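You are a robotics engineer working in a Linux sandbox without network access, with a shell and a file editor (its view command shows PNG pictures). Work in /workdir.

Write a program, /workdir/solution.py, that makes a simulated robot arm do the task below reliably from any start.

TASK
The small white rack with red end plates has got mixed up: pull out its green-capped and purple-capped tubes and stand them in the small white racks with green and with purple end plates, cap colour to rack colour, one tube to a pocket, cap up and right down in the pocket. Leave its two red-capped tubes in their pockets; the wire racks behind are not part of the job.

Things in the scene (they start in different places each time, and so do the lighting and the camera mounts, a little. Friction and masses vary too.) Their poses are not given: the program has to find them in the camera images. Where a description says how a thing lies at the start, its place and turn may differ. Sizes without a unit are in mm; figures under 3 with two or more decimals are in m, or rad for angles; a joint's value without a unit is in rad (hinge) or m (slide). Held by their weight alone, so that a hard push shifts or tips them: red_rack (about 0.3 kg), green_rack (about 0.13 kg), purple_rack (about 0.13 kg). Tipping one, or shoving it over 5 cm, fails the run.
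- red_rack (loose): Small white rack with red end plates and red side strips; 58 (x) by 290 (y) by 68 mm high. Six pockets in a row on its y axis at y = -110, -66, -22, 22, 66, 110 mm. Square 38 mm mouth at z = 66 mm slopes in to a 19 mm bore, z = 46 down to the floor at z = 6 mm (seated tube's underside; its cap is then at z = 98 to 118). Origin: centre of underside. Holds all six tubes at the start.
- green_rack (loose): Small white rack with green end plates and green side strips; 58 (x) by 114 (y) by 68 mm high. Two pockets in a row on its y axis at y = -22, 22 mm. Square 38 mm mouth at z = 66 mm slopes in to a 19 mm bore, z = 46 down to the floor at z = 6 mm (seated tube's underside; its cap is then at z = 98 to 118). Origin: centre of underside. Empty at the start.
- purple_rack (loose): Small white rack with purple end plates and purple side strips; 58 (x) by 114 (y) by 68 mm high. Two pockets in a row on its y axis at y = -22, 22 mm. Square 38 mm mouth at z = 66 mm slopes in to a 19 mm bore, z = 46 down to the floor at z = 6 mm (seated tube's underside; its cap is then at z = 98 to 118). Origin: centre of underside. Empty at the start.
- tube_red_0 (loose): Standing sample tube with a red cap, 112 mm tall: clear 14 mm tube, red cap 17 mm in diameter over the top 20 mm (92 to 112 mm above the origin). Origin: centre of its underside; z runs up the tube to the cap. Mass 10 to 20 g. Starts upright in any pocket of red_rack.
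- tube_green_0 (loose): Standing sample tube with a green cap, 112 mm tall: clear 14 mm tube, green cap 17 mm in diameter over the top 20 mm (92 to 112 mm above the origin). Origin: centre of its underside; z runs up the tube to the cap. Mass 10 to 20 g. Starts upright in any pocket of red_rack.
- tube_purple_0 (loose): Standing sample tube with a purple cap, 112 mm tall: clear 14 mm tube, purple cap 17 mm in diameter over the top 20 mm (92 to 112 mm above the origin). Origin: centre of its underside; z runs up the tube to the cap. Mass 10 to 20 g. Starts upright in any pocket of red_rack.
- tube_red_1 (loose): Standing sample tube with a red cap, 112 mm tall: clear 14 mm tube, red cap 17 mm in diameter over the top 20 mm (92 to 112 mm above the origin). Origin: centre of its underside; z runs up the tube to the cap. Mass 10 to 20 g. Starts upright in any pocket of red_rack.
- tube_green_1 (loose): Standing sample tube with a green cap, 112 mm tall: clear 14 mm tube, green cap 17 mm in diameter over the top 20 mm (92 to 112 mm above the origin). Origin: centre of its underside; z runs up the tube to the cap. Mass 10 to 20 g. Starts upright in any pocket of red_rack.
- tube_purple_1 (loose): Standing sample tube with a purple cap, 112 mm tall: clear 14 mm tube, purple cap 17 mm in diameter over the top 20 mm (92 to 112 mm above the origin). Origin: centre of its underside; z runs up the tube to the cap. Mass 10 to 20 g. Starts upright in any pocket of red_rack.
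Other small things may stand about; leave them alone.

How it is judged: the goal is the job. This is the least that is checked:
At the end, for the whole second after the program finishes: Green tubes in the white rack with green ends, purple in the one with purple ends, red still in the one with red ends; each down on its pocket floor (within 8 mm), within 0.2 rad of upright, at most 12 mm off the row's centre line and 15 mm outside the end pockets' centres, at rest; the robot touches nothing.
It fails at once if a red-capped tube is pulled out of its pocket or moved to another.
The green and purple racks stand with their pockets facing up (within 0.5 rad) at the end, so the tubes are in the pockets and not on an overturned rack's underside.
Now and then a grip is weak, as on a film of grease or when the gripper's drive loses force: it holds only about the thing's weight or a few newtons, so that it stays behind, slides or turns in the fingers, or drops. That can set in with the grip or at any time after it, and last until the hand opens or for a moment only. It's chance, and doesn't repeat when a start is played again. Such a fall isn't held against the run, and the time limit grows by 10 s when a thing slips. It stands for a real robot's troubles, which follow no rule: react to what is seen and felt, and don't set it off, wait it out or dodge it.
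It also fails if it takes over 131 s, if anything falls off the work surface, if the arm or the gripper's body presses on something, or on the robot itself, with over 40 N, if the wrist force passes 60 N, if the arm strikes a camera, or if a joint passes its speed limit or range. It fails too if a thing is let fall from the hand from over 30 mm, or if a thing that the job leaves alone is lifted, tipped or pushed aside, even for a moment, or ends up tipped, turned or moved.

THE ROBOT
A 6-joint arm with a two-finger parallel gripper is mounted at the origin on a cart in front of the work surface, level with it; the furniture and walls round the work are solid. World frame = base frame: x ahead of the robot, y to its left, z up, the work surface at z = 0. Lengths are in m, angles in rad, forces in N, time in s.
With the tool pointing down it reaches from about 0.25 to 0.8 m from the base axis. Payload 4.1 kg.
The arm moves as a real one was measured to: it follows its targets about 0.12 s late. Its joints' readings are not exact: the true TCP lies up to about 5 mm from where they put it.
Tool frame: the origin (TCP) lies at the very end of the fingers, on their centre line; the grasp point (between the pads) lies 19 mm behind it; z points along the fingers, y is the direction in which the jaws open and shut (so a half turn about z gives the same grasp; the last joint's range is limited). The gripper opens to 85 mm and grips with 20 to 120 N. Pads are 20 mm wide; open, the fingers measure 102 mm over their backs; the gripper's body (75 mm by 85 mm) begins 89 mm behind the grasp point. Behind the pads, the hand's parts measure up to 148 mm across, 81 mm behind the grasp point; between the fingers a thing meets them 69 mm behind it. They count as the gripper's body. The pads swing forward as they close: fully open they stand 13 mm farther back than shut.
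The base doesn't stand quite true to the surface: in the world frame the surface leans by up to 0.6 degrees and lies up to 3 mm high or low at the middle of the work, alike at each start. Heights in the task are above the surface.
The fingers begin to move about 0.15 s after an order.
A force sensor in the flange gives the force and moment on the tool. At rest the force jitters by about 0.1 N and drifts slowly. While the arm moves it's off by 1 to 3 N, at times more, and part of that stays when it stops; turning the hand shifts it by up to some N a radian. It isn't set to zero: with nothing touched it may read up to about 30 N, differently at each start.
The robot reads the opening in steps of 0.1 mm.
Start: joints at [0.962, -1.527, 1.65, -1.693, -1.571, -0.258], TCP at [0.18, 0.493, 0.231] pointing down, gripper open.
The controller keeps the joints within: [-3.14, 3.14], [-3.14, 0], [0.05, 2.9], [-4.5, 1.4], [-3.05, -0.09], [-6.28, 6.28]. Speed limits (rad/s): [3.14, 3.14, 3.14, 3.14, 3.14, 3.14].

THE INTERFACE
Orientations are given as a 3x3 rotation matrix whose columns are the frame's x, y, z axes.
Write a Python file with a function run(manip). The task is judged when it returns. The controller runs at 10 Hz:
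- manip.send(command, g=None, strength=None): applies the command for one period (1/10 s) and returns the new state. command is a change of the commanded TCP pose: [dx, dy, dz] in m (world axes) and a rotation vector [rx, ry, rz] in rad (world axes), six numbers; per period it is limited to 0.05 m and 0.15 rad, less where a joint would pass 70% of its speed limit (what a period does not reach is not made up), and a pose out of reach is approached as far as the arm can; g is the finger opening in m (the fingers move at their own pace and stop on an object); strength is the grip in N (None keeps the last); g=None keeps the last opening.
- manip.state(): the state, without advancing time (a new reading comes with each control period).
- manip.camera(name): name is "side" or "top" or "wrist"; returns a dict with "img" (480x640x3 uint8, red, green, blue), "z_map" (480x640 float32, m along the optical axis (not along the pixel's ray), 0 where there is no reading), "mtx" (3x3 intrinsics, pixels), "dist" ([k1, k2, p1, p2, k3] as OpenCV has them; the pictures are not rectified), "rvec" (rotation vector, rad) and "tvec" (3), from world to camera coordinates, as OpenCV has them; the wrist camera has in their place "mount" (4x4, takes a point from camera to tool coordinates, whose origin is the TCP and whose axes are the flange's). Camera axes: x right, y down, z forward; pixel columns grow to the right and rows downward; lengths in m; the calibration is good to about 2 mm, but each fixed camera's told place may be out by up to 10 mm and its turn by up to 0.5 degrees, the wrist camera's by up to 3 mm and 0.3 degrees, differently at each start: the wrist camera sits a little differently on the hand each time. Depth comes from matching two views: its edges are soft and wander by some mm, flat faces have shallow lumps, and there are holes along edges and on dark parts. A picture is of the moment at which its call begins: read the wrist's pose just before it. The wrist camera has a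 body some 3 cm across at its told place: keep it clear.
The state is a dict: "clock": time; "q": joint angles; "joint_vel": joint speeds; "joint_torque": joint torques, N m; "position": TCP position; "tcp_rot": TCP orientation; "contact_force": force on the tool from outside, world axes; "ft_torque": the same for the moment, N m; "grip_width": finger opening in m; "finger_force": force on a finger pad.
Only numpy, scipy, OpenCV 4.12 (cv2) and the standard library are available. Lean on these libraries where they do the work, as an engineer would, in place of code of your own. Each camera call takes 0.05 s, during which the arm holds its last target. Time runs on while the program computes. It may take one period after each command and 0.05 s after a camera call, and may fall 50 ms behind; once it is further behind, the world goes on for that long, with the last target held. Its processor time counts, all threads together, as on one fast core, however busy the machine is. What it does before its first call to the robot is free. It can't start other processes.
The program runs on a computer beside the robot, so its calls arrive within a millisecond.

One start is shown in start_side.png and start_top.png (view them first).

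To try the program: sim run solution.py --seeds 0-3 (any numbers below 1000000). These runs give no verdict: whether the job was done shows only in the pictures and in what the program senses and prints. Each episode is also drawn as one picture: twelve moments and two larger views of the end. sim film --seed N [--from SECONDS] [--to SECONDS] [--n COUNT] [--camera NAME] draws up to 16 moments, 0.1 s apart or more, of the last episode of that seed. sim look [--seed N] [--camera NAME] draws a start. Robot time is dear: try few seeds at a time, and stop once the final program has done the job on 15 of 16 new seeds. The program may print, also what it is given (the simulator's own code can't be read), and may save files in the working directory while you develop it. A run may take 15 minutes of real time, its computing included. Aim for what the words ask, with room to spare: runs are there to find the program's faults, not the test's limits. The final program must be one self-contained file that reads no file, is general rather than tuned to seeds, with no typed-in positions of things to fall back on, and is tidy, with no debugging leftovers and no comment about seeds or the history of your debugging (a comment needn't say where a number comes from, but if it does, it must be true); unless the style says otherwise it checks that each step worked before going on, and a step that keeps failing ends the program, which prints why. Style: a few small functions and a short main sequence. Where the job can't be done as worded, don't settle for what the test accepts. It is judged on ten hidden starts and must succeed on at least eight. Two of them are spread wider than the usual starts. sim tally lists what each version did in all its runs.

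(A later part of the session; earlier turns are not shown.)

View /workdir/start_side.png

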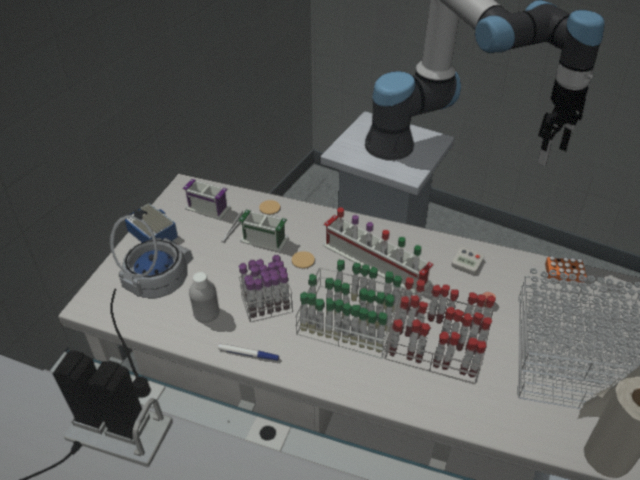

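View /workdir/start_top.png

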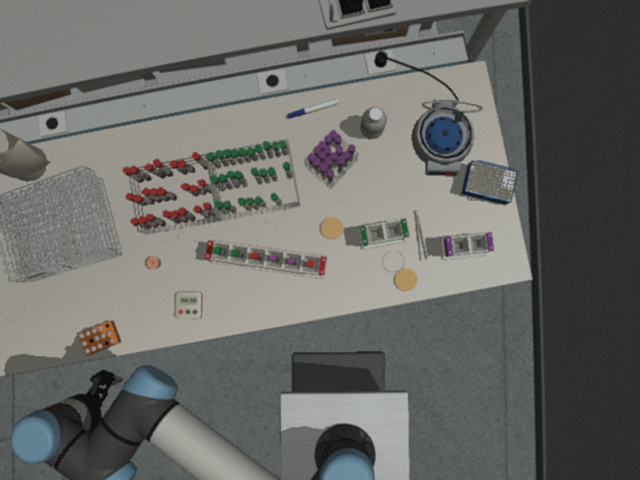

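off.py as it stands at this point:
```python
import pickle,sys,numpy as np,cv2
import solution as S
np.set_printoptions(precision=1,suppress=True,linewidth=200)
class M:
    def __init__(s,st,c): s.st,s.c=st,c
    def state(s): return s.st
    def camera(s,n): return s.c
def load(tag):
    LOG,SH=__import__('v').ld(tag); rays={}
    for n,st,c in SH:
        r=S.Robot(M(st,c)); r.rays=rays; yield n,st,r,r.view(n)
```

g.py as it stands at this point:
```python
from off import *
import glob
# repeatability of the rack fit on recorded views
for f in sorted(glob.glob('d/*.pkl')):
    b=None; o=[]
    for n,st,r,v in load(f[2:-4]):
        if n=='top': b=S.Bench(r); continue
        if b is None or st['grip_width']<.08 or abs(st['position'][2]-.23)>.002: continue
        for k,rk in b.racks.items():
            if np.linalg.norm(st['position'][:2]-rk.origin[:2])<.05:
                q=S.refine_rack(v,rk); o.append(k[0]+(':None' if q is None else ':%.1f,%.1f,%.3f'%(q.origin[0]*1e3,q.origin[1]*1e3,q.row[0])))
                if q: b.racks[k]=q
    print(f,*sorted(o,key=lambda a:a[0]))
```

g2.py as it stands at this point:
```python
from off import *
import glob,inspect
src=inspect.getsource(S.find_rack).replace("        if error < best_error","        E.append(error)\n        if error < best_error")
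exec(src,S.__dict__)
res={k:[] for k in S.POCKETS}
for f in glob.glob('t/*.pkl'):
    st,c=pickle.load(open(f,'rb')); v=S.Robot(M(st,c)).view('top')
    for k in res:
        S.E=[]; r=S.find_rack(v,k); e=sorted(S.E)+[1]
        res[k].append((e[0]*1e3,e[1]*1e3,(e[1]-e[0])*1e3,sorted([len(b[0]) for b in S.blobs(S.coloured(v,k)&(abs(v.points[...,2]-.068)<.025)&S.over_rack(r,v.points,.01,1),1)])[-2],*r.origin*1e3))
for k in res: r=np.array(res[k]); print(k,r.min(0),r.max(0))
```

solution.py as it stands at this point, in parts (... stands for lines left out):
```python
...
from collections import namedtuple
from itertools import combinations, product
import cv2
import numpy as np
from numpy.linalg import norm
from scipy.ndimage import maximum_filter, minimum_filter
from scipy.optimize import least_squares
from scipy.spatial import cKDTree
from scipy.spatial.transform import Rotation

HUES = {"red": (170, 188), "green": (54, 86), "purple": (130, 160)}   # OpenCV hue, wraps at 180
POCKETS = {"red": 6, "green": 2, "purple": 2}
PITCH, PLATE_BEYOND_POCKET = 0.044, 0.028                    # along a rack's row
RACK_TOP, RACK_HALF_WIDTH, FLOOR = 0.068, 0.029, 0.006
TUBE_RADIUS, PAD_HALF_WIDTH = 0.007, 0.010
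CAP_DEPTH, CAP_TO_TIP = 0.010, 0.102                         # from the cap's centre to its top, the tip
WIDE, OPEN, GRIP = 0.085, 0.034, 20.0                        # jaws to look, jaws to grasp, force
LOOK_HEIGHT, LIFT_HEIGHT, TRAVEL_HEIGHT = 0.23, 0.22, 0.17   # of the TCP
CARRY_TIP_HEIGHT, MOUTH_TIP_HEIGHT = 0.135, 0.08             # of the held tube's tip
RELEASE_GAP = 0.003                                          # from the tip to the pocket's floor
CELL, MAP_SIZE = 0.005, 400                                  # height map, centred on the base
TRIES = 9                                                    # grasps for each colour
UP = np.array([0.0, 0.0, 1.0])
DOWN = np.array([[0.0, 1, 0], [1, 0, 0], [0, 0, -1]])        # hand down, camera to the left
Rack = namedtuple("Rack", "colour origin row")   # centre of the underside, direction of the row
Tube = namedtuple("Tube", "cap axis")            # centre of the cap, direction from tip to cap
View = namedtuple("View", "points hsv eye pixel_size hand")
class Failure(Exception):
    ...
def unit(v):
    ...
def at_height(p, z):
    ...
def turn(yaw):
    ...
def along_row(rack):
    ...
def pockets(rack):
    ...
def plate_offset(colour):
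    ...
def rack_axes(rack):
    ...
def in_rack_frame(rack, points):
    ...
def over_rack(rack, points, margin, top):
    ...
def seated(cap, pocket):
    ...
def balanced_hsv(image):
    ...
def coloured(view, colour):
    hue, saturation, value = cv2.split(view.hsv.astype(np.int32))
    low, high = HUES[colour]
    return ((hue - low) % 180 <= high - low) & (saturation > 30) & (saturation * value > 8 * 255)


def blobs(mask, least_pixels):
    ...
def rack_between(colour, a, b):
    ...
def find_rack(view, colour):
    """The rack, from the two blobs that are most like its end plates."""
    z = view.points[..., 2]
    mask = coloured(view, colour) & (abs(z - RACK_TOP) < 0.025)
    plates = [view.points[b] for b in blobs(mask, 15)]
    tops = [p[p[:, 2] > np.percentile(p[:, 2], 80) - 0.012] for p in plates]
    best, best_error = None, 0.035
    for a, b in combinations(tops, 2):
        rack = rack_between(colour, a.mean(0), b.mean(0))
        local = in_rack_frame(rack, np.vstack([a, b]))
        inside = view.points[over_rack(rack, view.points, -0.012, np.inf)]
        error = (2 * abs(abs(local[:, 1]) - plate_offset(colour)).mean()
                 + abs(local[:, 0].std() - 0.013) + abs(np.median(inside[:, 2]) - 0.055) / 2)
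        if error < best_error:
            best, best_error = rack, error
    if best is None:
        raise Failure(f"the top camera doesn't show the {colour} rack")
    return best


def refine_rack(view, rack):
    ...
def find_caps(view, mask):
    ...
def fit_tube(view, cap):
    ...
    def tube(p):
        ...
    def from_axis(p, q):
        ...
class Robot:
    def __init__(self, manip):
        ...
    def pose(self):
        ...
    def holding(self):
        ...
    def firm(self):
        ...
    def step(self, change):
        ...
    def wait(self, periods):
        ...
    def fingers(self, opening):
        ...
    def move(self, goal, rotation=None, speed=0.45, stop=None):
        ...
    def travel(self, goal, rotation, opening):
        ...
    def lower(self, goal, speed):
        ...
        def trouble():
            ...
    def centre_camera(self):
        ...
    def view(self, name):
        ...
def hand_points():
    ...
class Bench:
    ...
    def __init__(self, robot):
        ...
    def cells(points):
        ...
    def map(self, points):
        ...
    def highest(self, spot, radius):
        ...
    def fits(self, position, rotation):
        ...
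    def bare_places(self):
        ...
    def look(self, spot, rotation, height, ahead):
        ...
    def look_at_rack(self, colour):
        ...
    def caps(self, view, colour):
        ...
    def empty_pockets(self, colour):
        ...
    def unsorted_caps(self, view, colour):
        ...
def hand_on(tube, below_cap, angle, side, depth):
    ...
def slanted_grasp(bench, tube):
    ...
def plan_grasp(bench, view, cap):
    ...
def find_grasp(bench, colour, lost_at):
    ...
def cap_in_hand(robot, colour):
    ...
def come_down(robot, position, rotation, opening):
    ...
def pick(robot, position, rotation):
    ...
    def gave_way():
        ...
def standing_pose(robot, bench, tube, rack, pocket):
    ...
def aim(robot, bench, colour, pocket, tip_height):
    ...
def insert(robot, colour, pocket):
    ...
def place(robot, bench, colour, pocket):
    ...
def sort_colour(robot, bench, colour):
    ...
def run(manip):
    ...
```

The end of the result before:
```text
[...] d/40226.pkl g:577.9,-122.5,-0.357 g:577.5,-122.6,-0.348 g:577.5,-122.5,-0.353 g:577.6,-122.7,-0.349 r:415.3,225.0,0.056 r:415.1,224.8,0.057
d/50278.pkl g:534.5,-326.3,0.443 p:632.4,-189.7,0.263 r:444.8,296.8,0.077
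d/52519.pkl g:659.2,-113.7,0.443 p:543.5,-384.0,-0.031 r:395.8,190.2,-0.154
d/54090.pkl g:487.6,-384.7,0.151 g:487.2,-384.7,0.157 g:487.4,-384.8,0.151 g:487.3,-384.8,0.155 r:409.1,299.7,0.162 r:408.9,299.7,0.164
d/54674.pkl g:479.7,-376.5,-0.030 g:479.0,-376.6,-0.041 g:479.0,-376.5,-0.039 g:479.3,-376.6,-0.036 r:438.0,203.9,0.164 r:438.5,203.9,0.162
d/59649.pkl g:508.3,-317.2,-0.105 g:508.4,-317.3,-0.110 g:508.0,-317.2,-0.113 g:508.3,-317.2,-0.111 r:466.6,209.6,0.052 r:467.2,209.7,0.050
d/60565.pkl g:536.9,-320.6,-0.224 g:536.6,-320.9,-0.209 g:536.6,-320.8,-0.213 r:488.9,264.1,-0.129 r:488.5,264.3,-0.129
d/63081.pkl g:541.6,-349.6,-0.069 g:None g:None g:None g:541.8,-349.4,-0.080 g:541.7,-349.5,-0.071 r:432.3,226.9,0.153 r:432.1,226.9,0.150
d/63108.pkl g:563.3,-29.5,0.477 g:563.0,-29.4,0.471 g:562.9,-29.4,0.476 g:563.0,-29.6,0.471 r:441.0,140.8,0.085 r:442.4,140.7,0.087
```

```bash
cd /workdir; cat > g.py <<'E'
from off import *
import glob,v as V
W=[]
for f in sorted(glob.glob('d/*.pkl')):
    tag=f[2:-4]; o=[]
    for i,(n,st,r,v) in enumerate(load(tag)):
        if i>6: break
        s=v.hsv[...,1][v.hsv[...,2]>50]; o.append(int(np.percentile(s,75)))
        if tag=='50278' and i>1:
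            h=v.hsv.copy(); h[...,1]=np.clip(h[...,1].astype(int)*4,0,255); W.append(np.vstack([V.ld(tag)[1][i][2]['img'][...,::-1],cv2.cvtColor(h,cv2.COLOR_HSV2BGR)]))
    print(tag,o)
cv2.imwrite('m.png',np.hstack(W))
E
python3 g.py
```

View /workdir/m.png

```text
17158 [41, 32, 28, 21, 21]
24277 [17, 11, 14, 15, 16, 16, 15]
28428 [29, 25, 13, 27, 27, 27, 14]
38308 [17, 13, 12, 14, 13, 15, 12]
38857 [17, 14, 11, 13, 12, 19, 11]
40226 [51, 46, 22, 46, 26, 46, 21]
50278 [55, 45, 50, 28, 15]
52519 [17, 10, 16, 9, 14]
54090 [42, 33, 39, 41, 34, 37, 35]
54674 [25, 26, 15, 22, 21, 23, 14]
59649 [43, 37, 37, 36, 21, 30, 36]
60565 [29, 13, 12, 15, 13, 12, 11]
63081 [18, 13, 16, 15, 12, 15, 17]
63108 [19, 11, 13, 16, 15, 16, 14]
```

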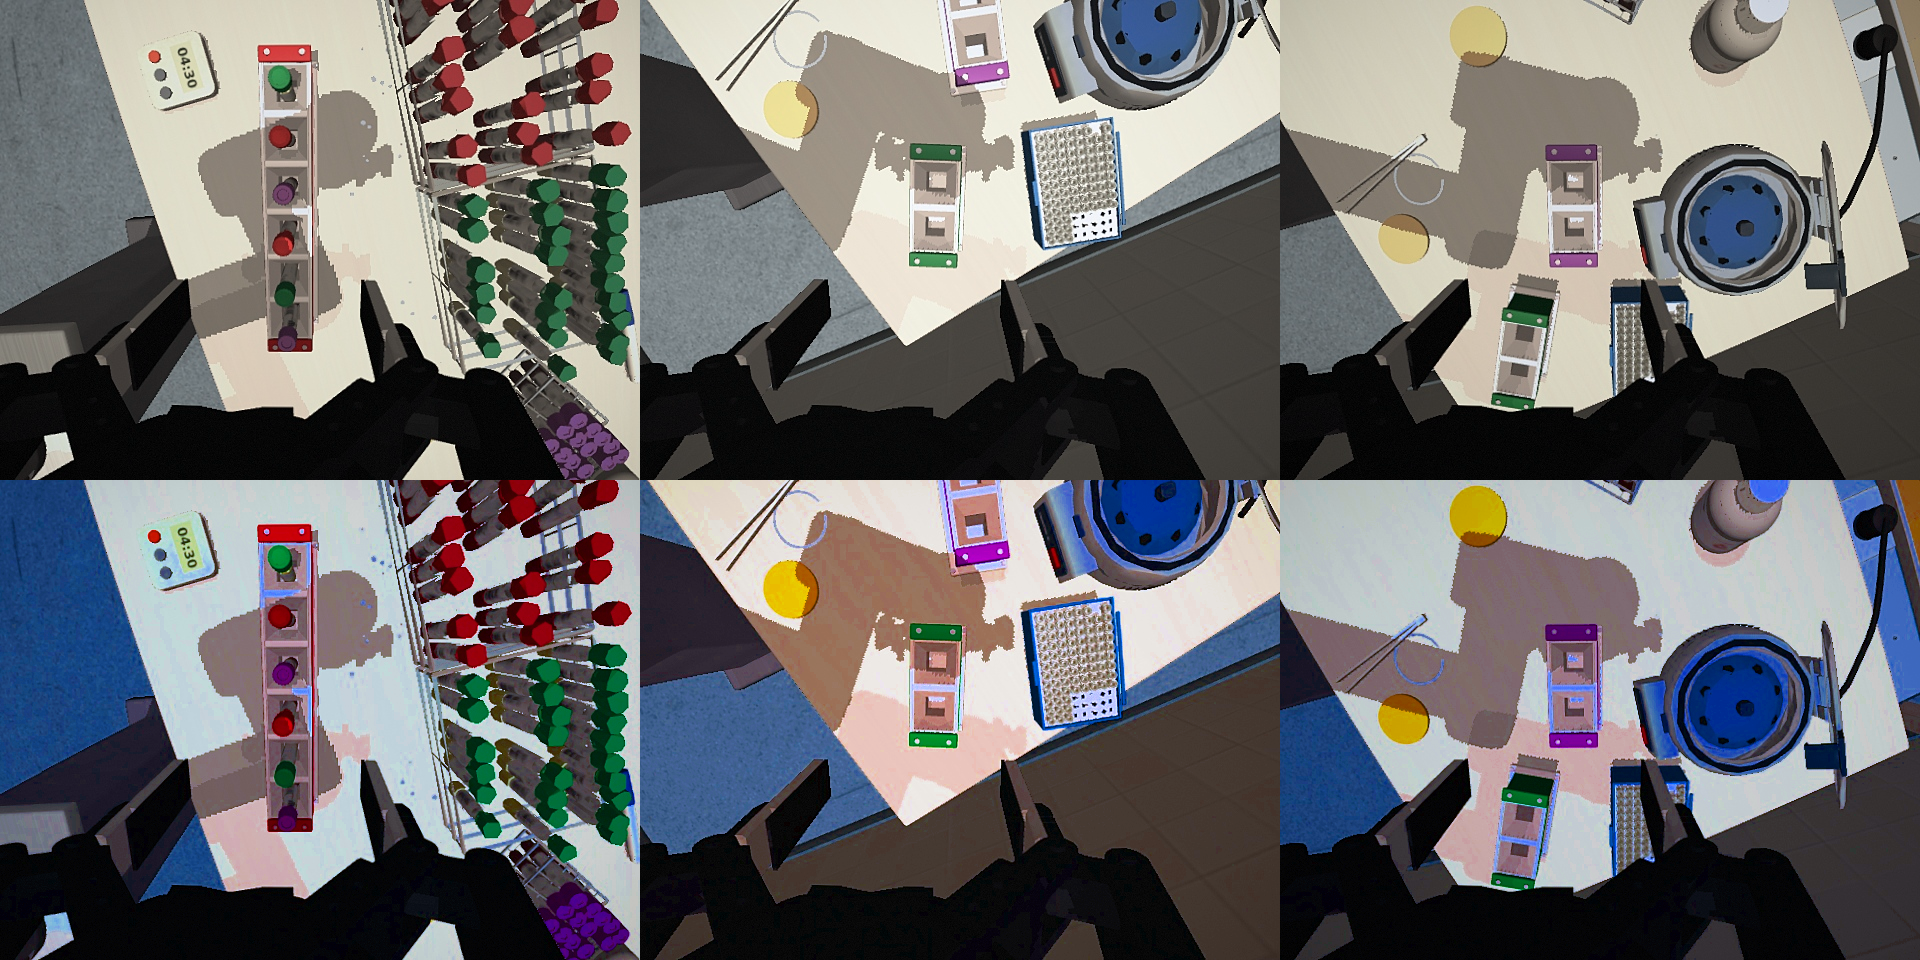

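```bash
cd /workdir; python3 - <<'E'
s=open('solution.py').read()
def R(a,b):
    global s
    assert s.count(a)==1,a
    s=s.replace(a,b)
R('HUES = {"red": (170, 188), "green": (54, 86), "purple": (130, 160)}   # OpenCV hue, wraps at 180','# Lowest hue, highest hue (OpenCV\'s, which wraps at 180) and least saturation.\nCOLOURS = {"red": (170, 188, 55), "green": (54, 86, 30), "purple": (133, 160, 42)}')
R("low, high = HUES[colour]","low, high, least = COLOURS[colour]")
R("saturation > 30","saturation > least")
open('solution.py','w').write(s)
E
python3 g2.py; sim run solution.py --seeds 301 | grep -v printed;  sim run solution.py --seeds 400-407 | grep -v "printed"
```

```text
red [  7.9  23.2   6.   69.  374.1  49.  -10.5] [  20.7 1000.   979.3  110.   515.6  323.6   12.8]
green [   6.7   16.8    8.    66.   442.3 -401.8   -8.9] [  15.7 1000.   985.   108.   664.4  -10.7   15.6]
purple [   7.3   38.4   28.5   69.   450.7 -394.2   -8.5] [  17.8 1000.   992.   110.   636.1  -25.2   16.3]
seed 301: ran (75.0 s, 0.7 s of it while the program computed)
  peaks (forces smoothed over 0.04 s; joint_speed as a share of its limit): {'wrist_N': 1.91, 'joint_speed': 0.38}
    done: the green and purple tubes were seen seated in their racks
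seed 301 drawn, picture: /workdir/pics/film_78_301.png
1 run
seed 400: ran (72.76 s, 0.76 s of it while the program computed)
  peaks (forces smoothed over 0.04 s; joint_speed as a share of its limit): {'wrist_N': 1.92, 'joint_speed': 0.42}
    done: the green and purple tubes were seen seated in their racks
seed 401: ran (72.32 s, 0.82 s of it while the program computed)
  peaks (forces smoothed over 0.04 s; joint_speed as a share of its limit): {'wrist_N': 2.09, 'joint_speed': 0.46}
    done: the green and purple tubes were seen seated in their racks
seed 402: ran (76.41 s, 1.01 s of it while the program computed)
  peaks (forces smoothed over 0.04 s; joint_speed as a share of its limit): {'wrist_N': 1.92, 'joint_speed': 0.38}
    done: the green and purple tubes were seen seated in their racks
seed 403: ran (76.32 s, 0.82 s of it while the program computed)
  peaks (forces smoothed over 0.04 s; joint_speed as a share of its limit): {'wrist_N': 2.02, 'joint_speed': 0.46}
    done: the green and purple tubes were seen seated in their racks
seed 404: ran (72.68 s, 0.68 s of it while the program computed)
  peaks (forces smoothed over 0.04 s; joint_speed as a share of its limit): {'wrist_N': 2.03, 'joint_speed': 0.4}
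    done: the green and purple tubes were seen seated in their racks
seed 405: ran (73.33 s, 1.27 s of it while the program computed)
  peaks (forces smoothed over 0.04 s; joint_speed as a share of its limit): {'wrist_N': 1.94, 'joint_speed': 0.49}
    done: the green and purple tubes were seen seated in their racks
seed 406: ran (73.4 s, 1.2 s of it while the program computed)
  peaks (forces smoothed over 0.04 s; joint_speed as a share of its limit): {'wrist_N': 1.99, 'joint_speed': 0.49}
    done: the green and purple tubes were seen seated in their racks
seed 407: ran (71.94 s, 0.84 s of it while the program computed)
  peaks (forces smoothed over 0.04 s; joint_speed as a share of its limit): {'wrist_N': 1.97, 'joint_speed': 0.49}
    done: the green and purple tubes were seen seated in their racks
seed 400 drawn, picture: /workdir/pics/film_86_400.png
seed 401 drawn, picture: /workdir/pics/film_86_401.png
seed 402 drawn, picture: /workdir/pics/film_86_402.png
seed 403 drawn, picture: /workdir/pics/film_86_403.png
seed 404 drawn, picture: /workdir/pics/film_86_404.png
seed 405 drawn, picture: /workdir/pics/film_86_405.png
seed 406 drawn, picture: /workdir/pics/film_86_406.png
seed 407 drawn, picture: /workdir/pics/film_86_407.png
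8 run
```

```bash
cd /workdir; cat > g3.py <<'E'
from off import *
import glob,inspect
src=inspect.getsource(S.find_rack).replace("        if error < best_error","        E.append((round(error*1e3,1),np.round(rack.origin,2).tolist(),round(float((inside[:,2]>.09).mean()),2),len(a),len(b)))\n        if error < best_error")
exec(src,S.__dict__)
for k in S.POCKETS:
  res=[]
  for f in glob.glob('t/*.pkl'):
    st,c=pickle.load(open(f,'rb')); v=S.Robot(M(st,c)).view('top')
    S.E=[]; r=S.find_rack(v,k); e=sorted(S.E)
    if len(e)>1: res.append((round(e[1][0]-e[0][0],1),e[0],e[1]))
  for r in sorted(res)[:5]: print(k,r)
E
python3 g3.py
```

```text
red (np.float64(6.0), (np.float64(17.2), [0.51, 0.07, 0.0], 0.25, 75, 78), (np.float64(23.2), [0.6, 0.31, 0.01], 0.24, 11, 75))
red (np.float64(16.1), (np.float64(19.9), [0.45, 0.22, -0.0], 0.19, 72, 70), (np.float64(36.0), [0.59, 0.35, 0.01], 0.13, 10, 72))
red (np.float64(17.7), (np.float64(12.5), [0.47, 0.11, -0.0], 0.19, 70, 75), (np.float64(30.2), [0.47, 0.12, 0.01], 0.19, 70, 15))
red (np.float64(20.0), (np.float64(11.6), [0.52, 0.23, -0.0], 0.17, 67, 70), (np.float64(31.6), [0.56, 0.22, 0.01], 0.09, 16, 67))
red (np.float64(20.6), (np.float64(7.9), [0.43, 0.2, -0.01], 0.14, 96, 90), (np.float64(28.5), [0.43, 0.22, 0.0], 0.14, 96, 12))
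green (np.float64(7.9), (np.float64(8.9), [0.57, -0.22, -0.01], 0.0, 63, 95), (np.float64(16.8), [0.7, 0.26, 0.02], 0.37, 14, 13))
green (np.float64(12.2), (np.float64(9.5), [0.57, -0.13, -0.0], 0.0, 74, 66), (np.float64(21.7), [0.45, 0.25, 0.02], 0.2, 12, 14))
green (np.float64(12.4), (np.float64(10.6), [0.59, -0.21, 0.0], 0.0, 64, 62), (np.float64(23.0), [0.68, 0.25, 0.02], 0.37, 9, 24))
green (np.float64(12.6), (np.float64(8.8), [0.55, -0.39, 0.0], 0.0, 92, 85), (np.float64(21.4), [0.73, 0.27, 0.02], 0.36, 15, 13))
green (np.float64(12.9), (np.float64(9.8), [0.49, -0.21, 0.0], 0.0, 79, 87), (np.float64(22.7), [0.71, 0.29, 0.02], 0.37, 17, 13))
purple (np.float64(28.5), (np.float64(9.9), [0.58, -0.23, -0.0], 0.0, 64, 64), (np.float64(38.4), [0.73, 0.01, 0.02], 0.89, 9, 14))
purple (np.float64(28.7), (np.float64(10.7), [0.52, -0.38, 0.01], 0.0, 67, 81), (np.float64(39.4), [0.72, 0.03, 0.02], 0.93, 11, 14))
purple (np.float64(29.2), (np.float64(11.5), [0.52, -0.38, 0.01], 0.0, 87, 91), (np.float64(40.7), [0.72, 0.02, 0.02], 0.79, 14, 22))
purple (np.float64(30.1), (np.float64(8.9), [0.61, -0.24, 0.0], 0.0, 76, 78), (np.float64(39.0), [0.74, 0.02, 0.02], 0.66, 14, 12))
purple (np.float64(31.4), (np.float64(9.6), [0.64, -0.04, -0.0], 0.0, 60, 73), (np.float64(41.0), [0.67, 0.01, 0.01], 0.07, 14, 73))
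```

```bash
cd /workdir; sed -i 's/blobs(mask, 15)/blobs(mask, 35)/' solution.py; python3 g2.py; md5sum solution.py; sim run solution.py --seeds 500-507 | grep -v "printed:"
```

```text
red [  7.9  47.1  35.1  69.  374.1  49.  -10.5] [  20.7 1000.   990.   110.   515.6  323.6   12.8]
green [   6.7   55.7   44.5   66.   442.3 -401.8   -8.9] [  15.7 1000.   993.3  108.   664.4  -10.7   15.6]
purple [   7.3   46.4   36.7   69.   450.7 -394.2   -8.5] [  17.8 1000.   992.7  110.   636.1  -25.2   16.3]
fe99372c6dd61729cca51de4223b363f  solution.py
seed 500: ran (70.68 s, 0.58 s of it while the program computed)
  peaks (forces smoothed over 0.04 s; joint_speed as a share of its limit): {'wrist_N': 1.94, 'joint_speed': 0.43}
    done: the green and purple tubes were seen seated in their racks
seed 501: ran (77.0 s, 0.6 s of it while the program computed)
  peaks (forces smoothed over 0.04 s; joint_speed as a share of its limit): {'wrist_N': 2.1, 'joint_speed': 0.4}
    43.1 s: the grip on a purple tube didn't hold; trying again
    done: the green and purple tubes were seen seated in their racks
seed 502: ran (68.5 s, 0.8 s of it while the program computed)
  peaks (forces smoothed over 0.04 s; joint_speed as a share of its limit): {'wrist_N': 2.28, 'joint_speed': 0.41}
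    done: the green and purple tubes were seen seated in their racks
seed 503: ran (82.58 s, 0.68 s of it while the program computed)
  peaks (forces smoothed over 0.04 s; joint_speed as a share of its limit): {'wrist_N': 2.01, 'joint_speed': 0.44}
    58.4 s: the grip on a purple tube didn't hold; trying again
    65.3 s: the grip on a purple tube didn't hold; trying again
    done: the green and purple tubes were seen seated in their racks
seed 504: ran (75.17 s, 0.67 s of it while the program computed)
  peaks (forces smoothed over 0.04 s; joint_speed as a share of its limit): {'wrist_N': 1.97, 'joint_speed': 0.49}
    done: the green and purple tubes were seen seated in their racks
seed 505: ran (73.85 s, 0.75 s of it while the program computed)
  peaks (forces smoothed over 0.04 s; joint_speed as a share of its limit): {'wrist_N': 2.09, 'joint_speed': 0.46}
    done: the green and purple tubes were seen seated in their racks
seed 506: ran (70.14 s, 0.74 s of it while the program computed)
  peaks (forces smoothed over 0.04 s; joint_speed as a share of its limit): {'wrist_N': 1.96, 'joint_speed': 0.34}
    done: the green and purple tubes were seen seated in their racks
seed 507: ran (72.11 s, 0.71 s of it while the program computed)
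  peaks (forces smoothed over 0.04 s; joint_speed as a share of its limit): {'wrist_N': 1.89, 'joint_speed': 0.43}
    done: the green and purple tubes were seen seated in their racks
seed 500 drawn, picture: /workdir/pics/film_94_500.png
seed 501 drawn, picture: /workdir/pics/film_94_501.png
seed 502 drawn, picture: /workdir/pics/film_94_502.png
seed 503 drawn, picture: /workdir/pics/film_94_503.png
seed 504 drawn, picture: /workdir/pics/film_94_504.png
seed 505 drawn, picture: /workdir/pics/film_94_505.png
seed 506 drawn, picture: /workdir/pics/film_94_506.png
seed 507 drawn, picture: /workdir/pics/film_94_507.png
8 run
```

```bash
cd /workdir; sim run solution.py --seeds 508-515 | grep -v "printed:"; python3 - <<'E'
import cv2,glob,numpy as np
T=[]
for s in range(500,516):
    I=cv2.imread(glob.glob(f'pics/film_*_{s}.png')[0]); J=cv2.resize(I[790:1010,720:1130],None,fx=1.2,fy=1.2,interpolation=cv2.INTER_CUBIC); cv2.putText(J,str(s),(4,20),0,.7,(0,0,0),2); T.append(J)
cv2.imwrite('m.png',np.vstack([np.hstack(T[i:i+4]) for i in range(0,16,4)]))
E
sim tally
```

View /workdir/m.png

```text
seed 508: ran (69.12 s, 0.72 s of it while the program computed)
  peaks (forces smoothed over 0.04 s; joint_speed as a share of its limit): {'wrist_N': 1.95, 'joint_speed': 0.37}
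    done: the green and purple tubes were seen seated in their racks
seed 509: ran (76.43 s, 0.63 s of it while the program computed)
  peaks (forces smoothed over 0.04 s; joint_speed as a share of its limit): {'wrist_N': 1.94, 'joint_speed': 0.41}
    done: the green and purple tubes were seen seated in their racks
seed 510: ran (73.78 s, 0.63 s of it while the program computed)
  peaks (forces smoothed over 0.04 s; joint_speed as a share of its limit): {'wrist_N': 2.02, 'joint_speed': 0.45}
    done: the green and purple tubes were seen seated in their racks
seed 511: ran (68.25 s, 0.65 s of it while the program computed)
  peaks (forces smoothed over 0.04 s; joint_speed as a share of its limit): {'wrist_N': 1.9, 'joint_speed': 0.49}
    done: the green and purple tubes were seen seated in their racks
seed 512: ran (73.57 s, 0.87 s of it while the program computed)
  peaks (forces smoothed over 0.04 s; joint_speed as a share of its limit): {'wrist_N': 1.93, 'joint_speed': 0.44}
    done: the green and purple tubes were seen seated in their racks
seed 513: ran (74.27 s, 0.67 s of it while the program computed)
  peaks (forces smoothed over 0.04 s; joint_speed as a share of its limit): {'wrist_N': 1.9, 'joint_speed': 0.35}
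    done: the green and purple tubes were seen seated in their racks
seed 514: ran (71.24 s, 0.64 s of it while the program computed)
  peaks (forces smoothed over 0.04 s; joint_speed as a share of its limit): {'wrist_N': 1.91, 'joint_speed': 0.48}
    done: the green and purple tubes were seen seated in their racks
seed 515: ran (71.43 s, 0.72 s of it while the program computed)
  peaks (forces smoothed over 0.04 s; joint_speed as a share of its limit): {'wrist_N': 1.89, 'joint_speed': 0.39}
    done: the green and purple tubes were seen seated in their racks
seed 508 drawn, picture: /workdir/pics/film_102_508.png
seed 509 drawn, picture: /workdir/pics/film_102_509.png
seed 510 drawn, picture: /workdir/pics/film_102_510.png
seed 511 drawn, picture: /workdir/pics/film_102_511.png
seed 512 drawn, picture: /workdir/pics/film_102_512.png
seed 513 drawn, picture: /workdir/pics/film_102_513.png
seed 514 drawn, picture: /workdir/pics/film_102_514.png
seed 515 drawn, picture: /workdir/pics/film_102_515.png
8 run
versions 1-4: 7 runs
version 5, dbg.py: 4 runs, on seeds 1-4; peak wrist force 2 N, highest fall 2 mm, largest shift of a thing to be left alone 0 mm
version 6, dbg2.py: 4 runs, on seeds 10-13; peak wrist force 3 N, highest fall 100 mm, largest shift of a thing to be left alone 6 mm
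version 7, dbg2.py: 4 runs, on seeds 10-11,13-14; peak wrist force 26 N, highest fall 113 mm, largest shift of a thing to be left alone 3 mm
version 8, dbg2.py: 4 runs, on seeds 14-17; peak wrist force 3 N, highest fall 101 mm, largest shift of a thing to be left alone 1 mm
version 9, top.py: 30 runs, on seeds 100-129; peak wrist force 0 N, highest fall 0 mm, largest shift of a thing to be left alone 0 mm
version 10, solution.py: 8 runs, on seeds 200-207; peak wrist force 49 N, highest fall 53 mm, largest shift of a thing to be left alone 0 mm
version 11, dbg2.py: 4 runs, on seeds 17-20; peak wrist force 5 N, highest fall 113 mm, largest shift of a thing to be left alone 1 mm
version 12, solution.py: 8 runs, on seeds 300-307; peak wrist force 2 N, highest fall 3 mm, largest shift of a thing to be left alone 0 mm
version 13, dbg.py: 1 runs, on seeds 301; peak wrist force 2 N, highest fall 0 mm, largest shift of a thing to be left alone 0 mm
version 14, dbg3.py: 3 runs, on seeds 5-6,301; peak wrist force 2 N, highest fall 0 mm, largest shift of a thing to be left alone 0 mm
version 15, solution.py: 9 runs, on seeds 301,400-407; peak wrist force 2 N, highest fall 2 mm, largest shift of a thing to be left alone 0 mm
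version 16, solution.py as it stands: 16 runs, on seeds 500-515; peak wrist force 2 N, highest fall 3 mm, largest shift of a thing to be left alone 0 mm
```

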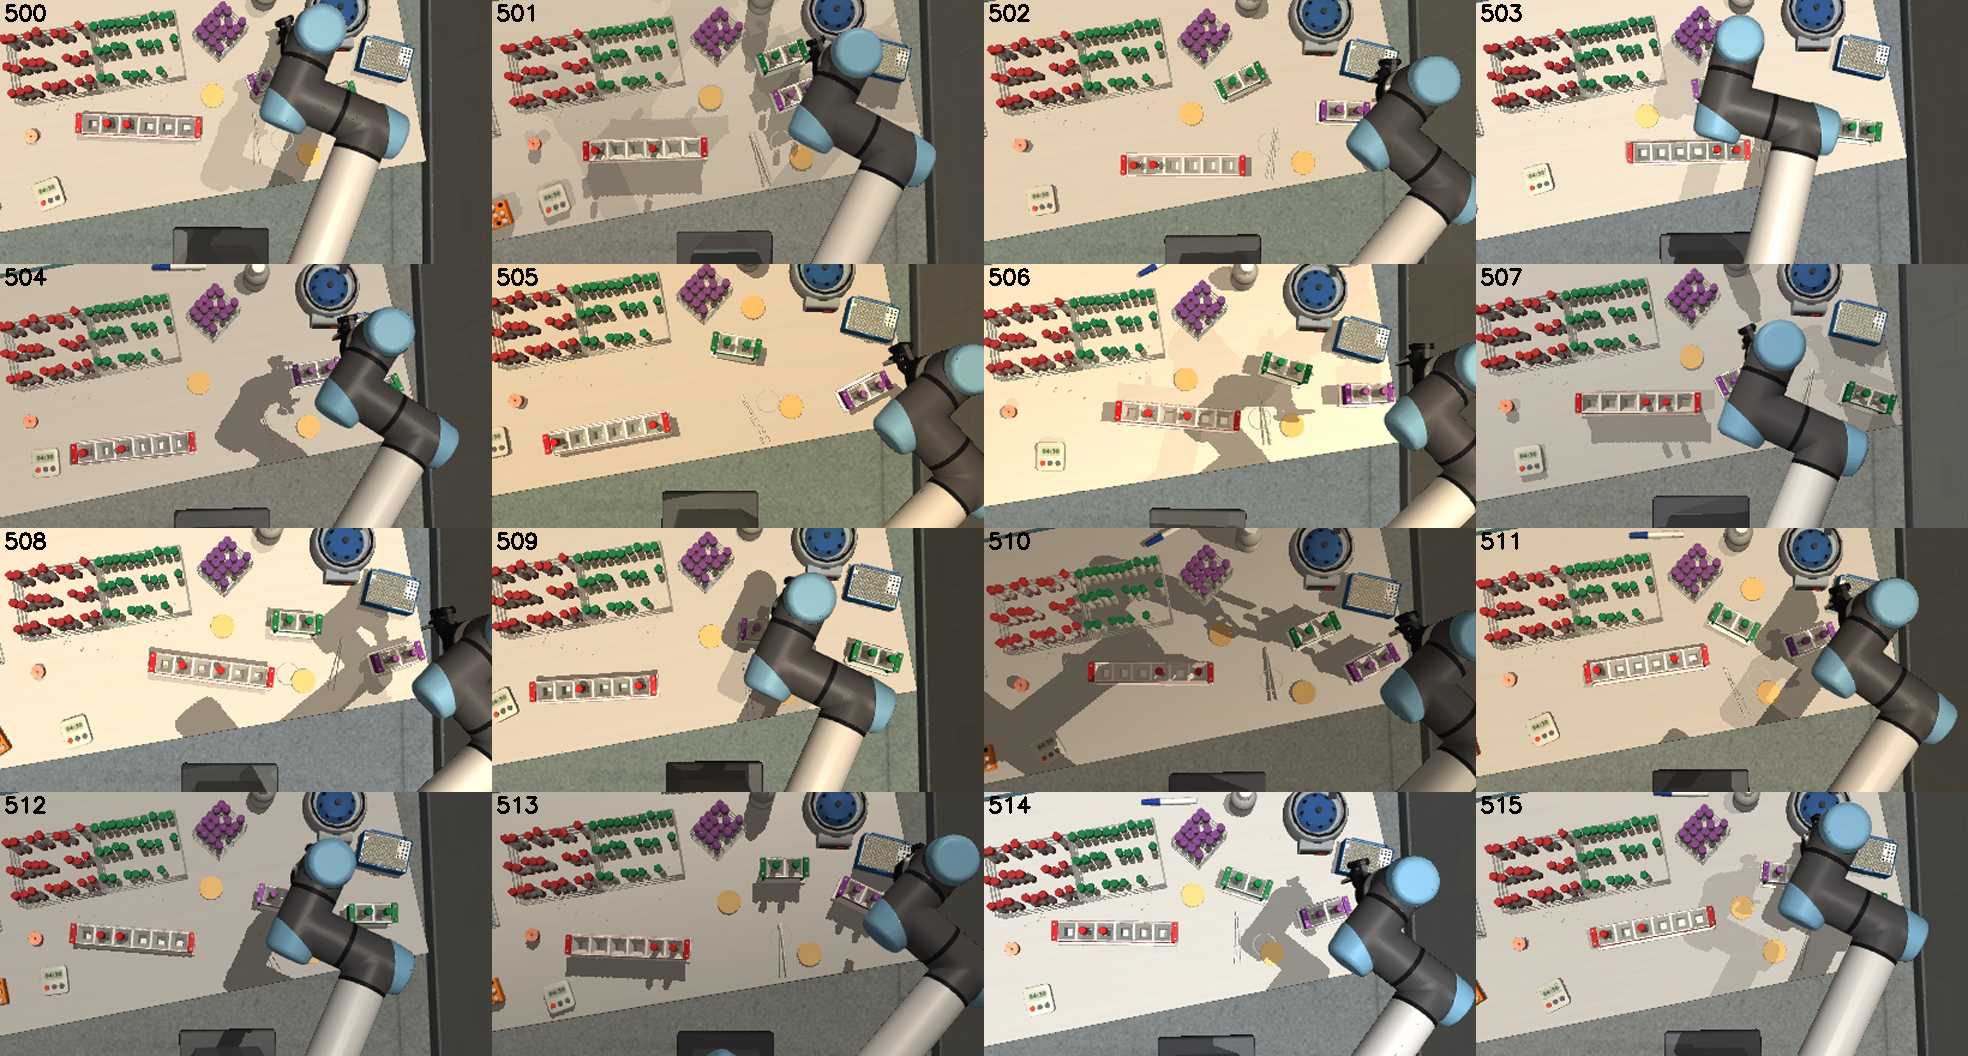

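```bash
cd /workdir; a=$(sim film --seed 205 --from 24.8 --to 26.8 --n 12 --camera wrist | awk '{print $2}'); b=$(sim film --seed 205 --from 50.4 --to 52.4 --n 12 --camera wrist| awk '{print $2}'); python3 -c "
import cv2,numpy as np; cv2.imwrite('pics/fall.png',np.vstack([cv2.imread('$a'),cv2.imread('$b')]))"
rm -rf d t __pycache__ *.pkl m*.png o.txt; ls *.py | grep -v '^solution.py$' | xargs rm; ls; md5sum solution.py; wc -l solution.py; grep -n -i "seed\|debug\|open(" solution.py
```

View /workdir/pics/fall.png

```text
pics
solution.py
start_side.png
start_top.png
fe99372c6dd61729cca51de4223b363f  solution.py
565 solution.py
```

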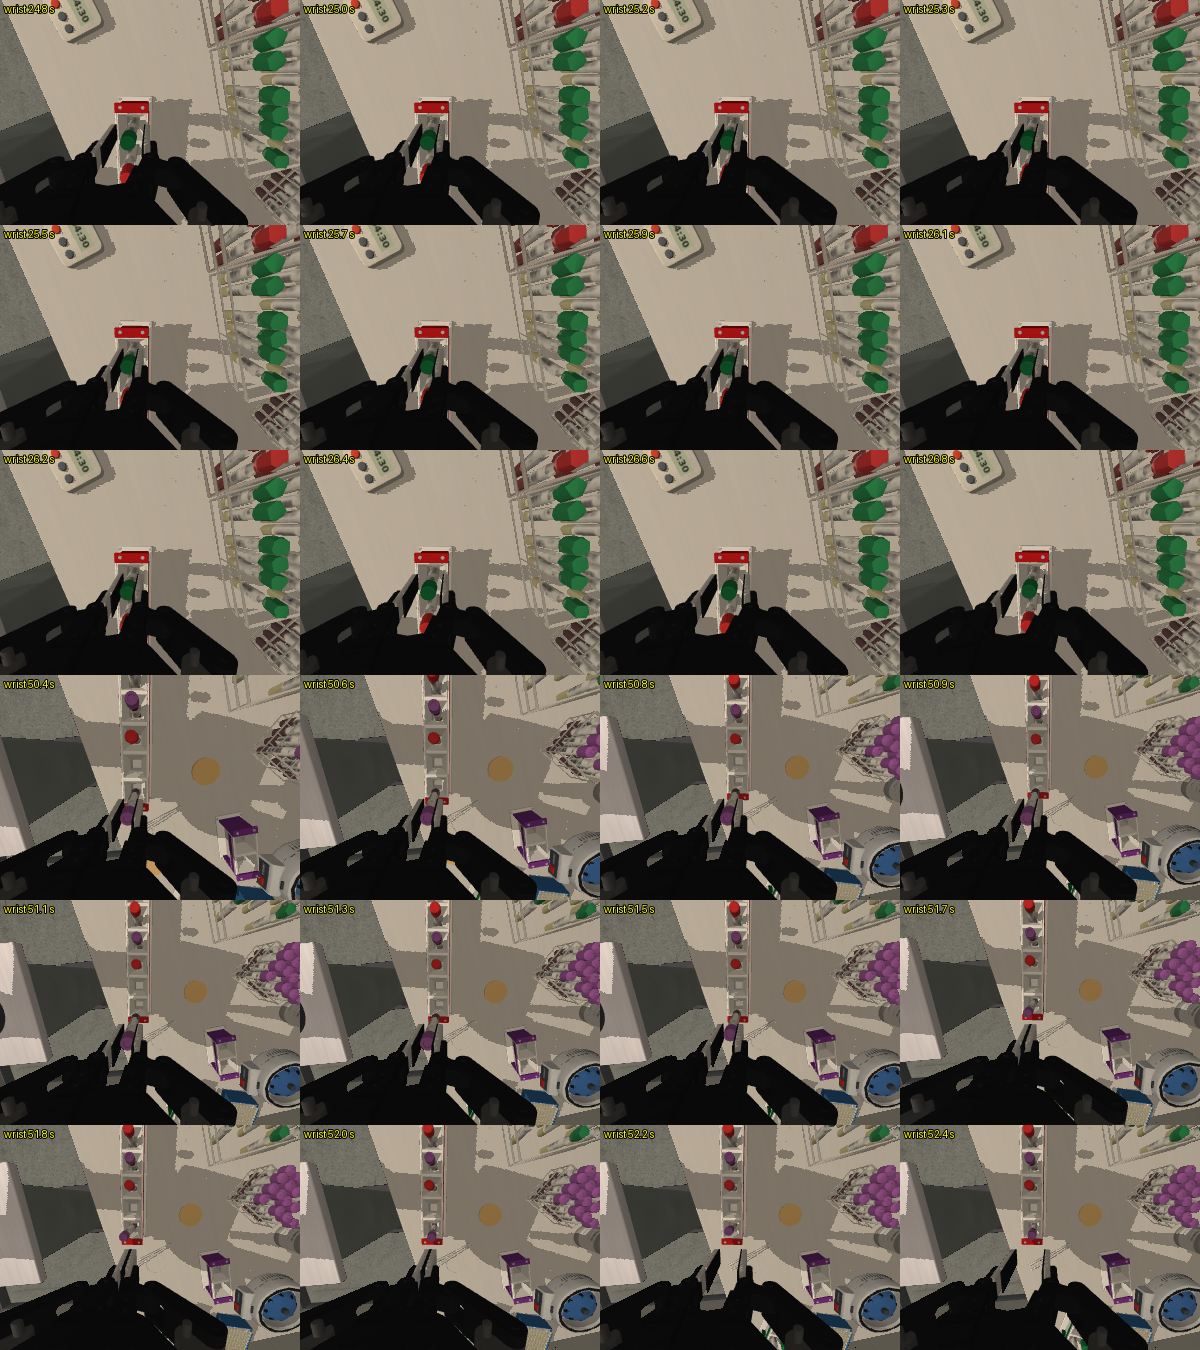

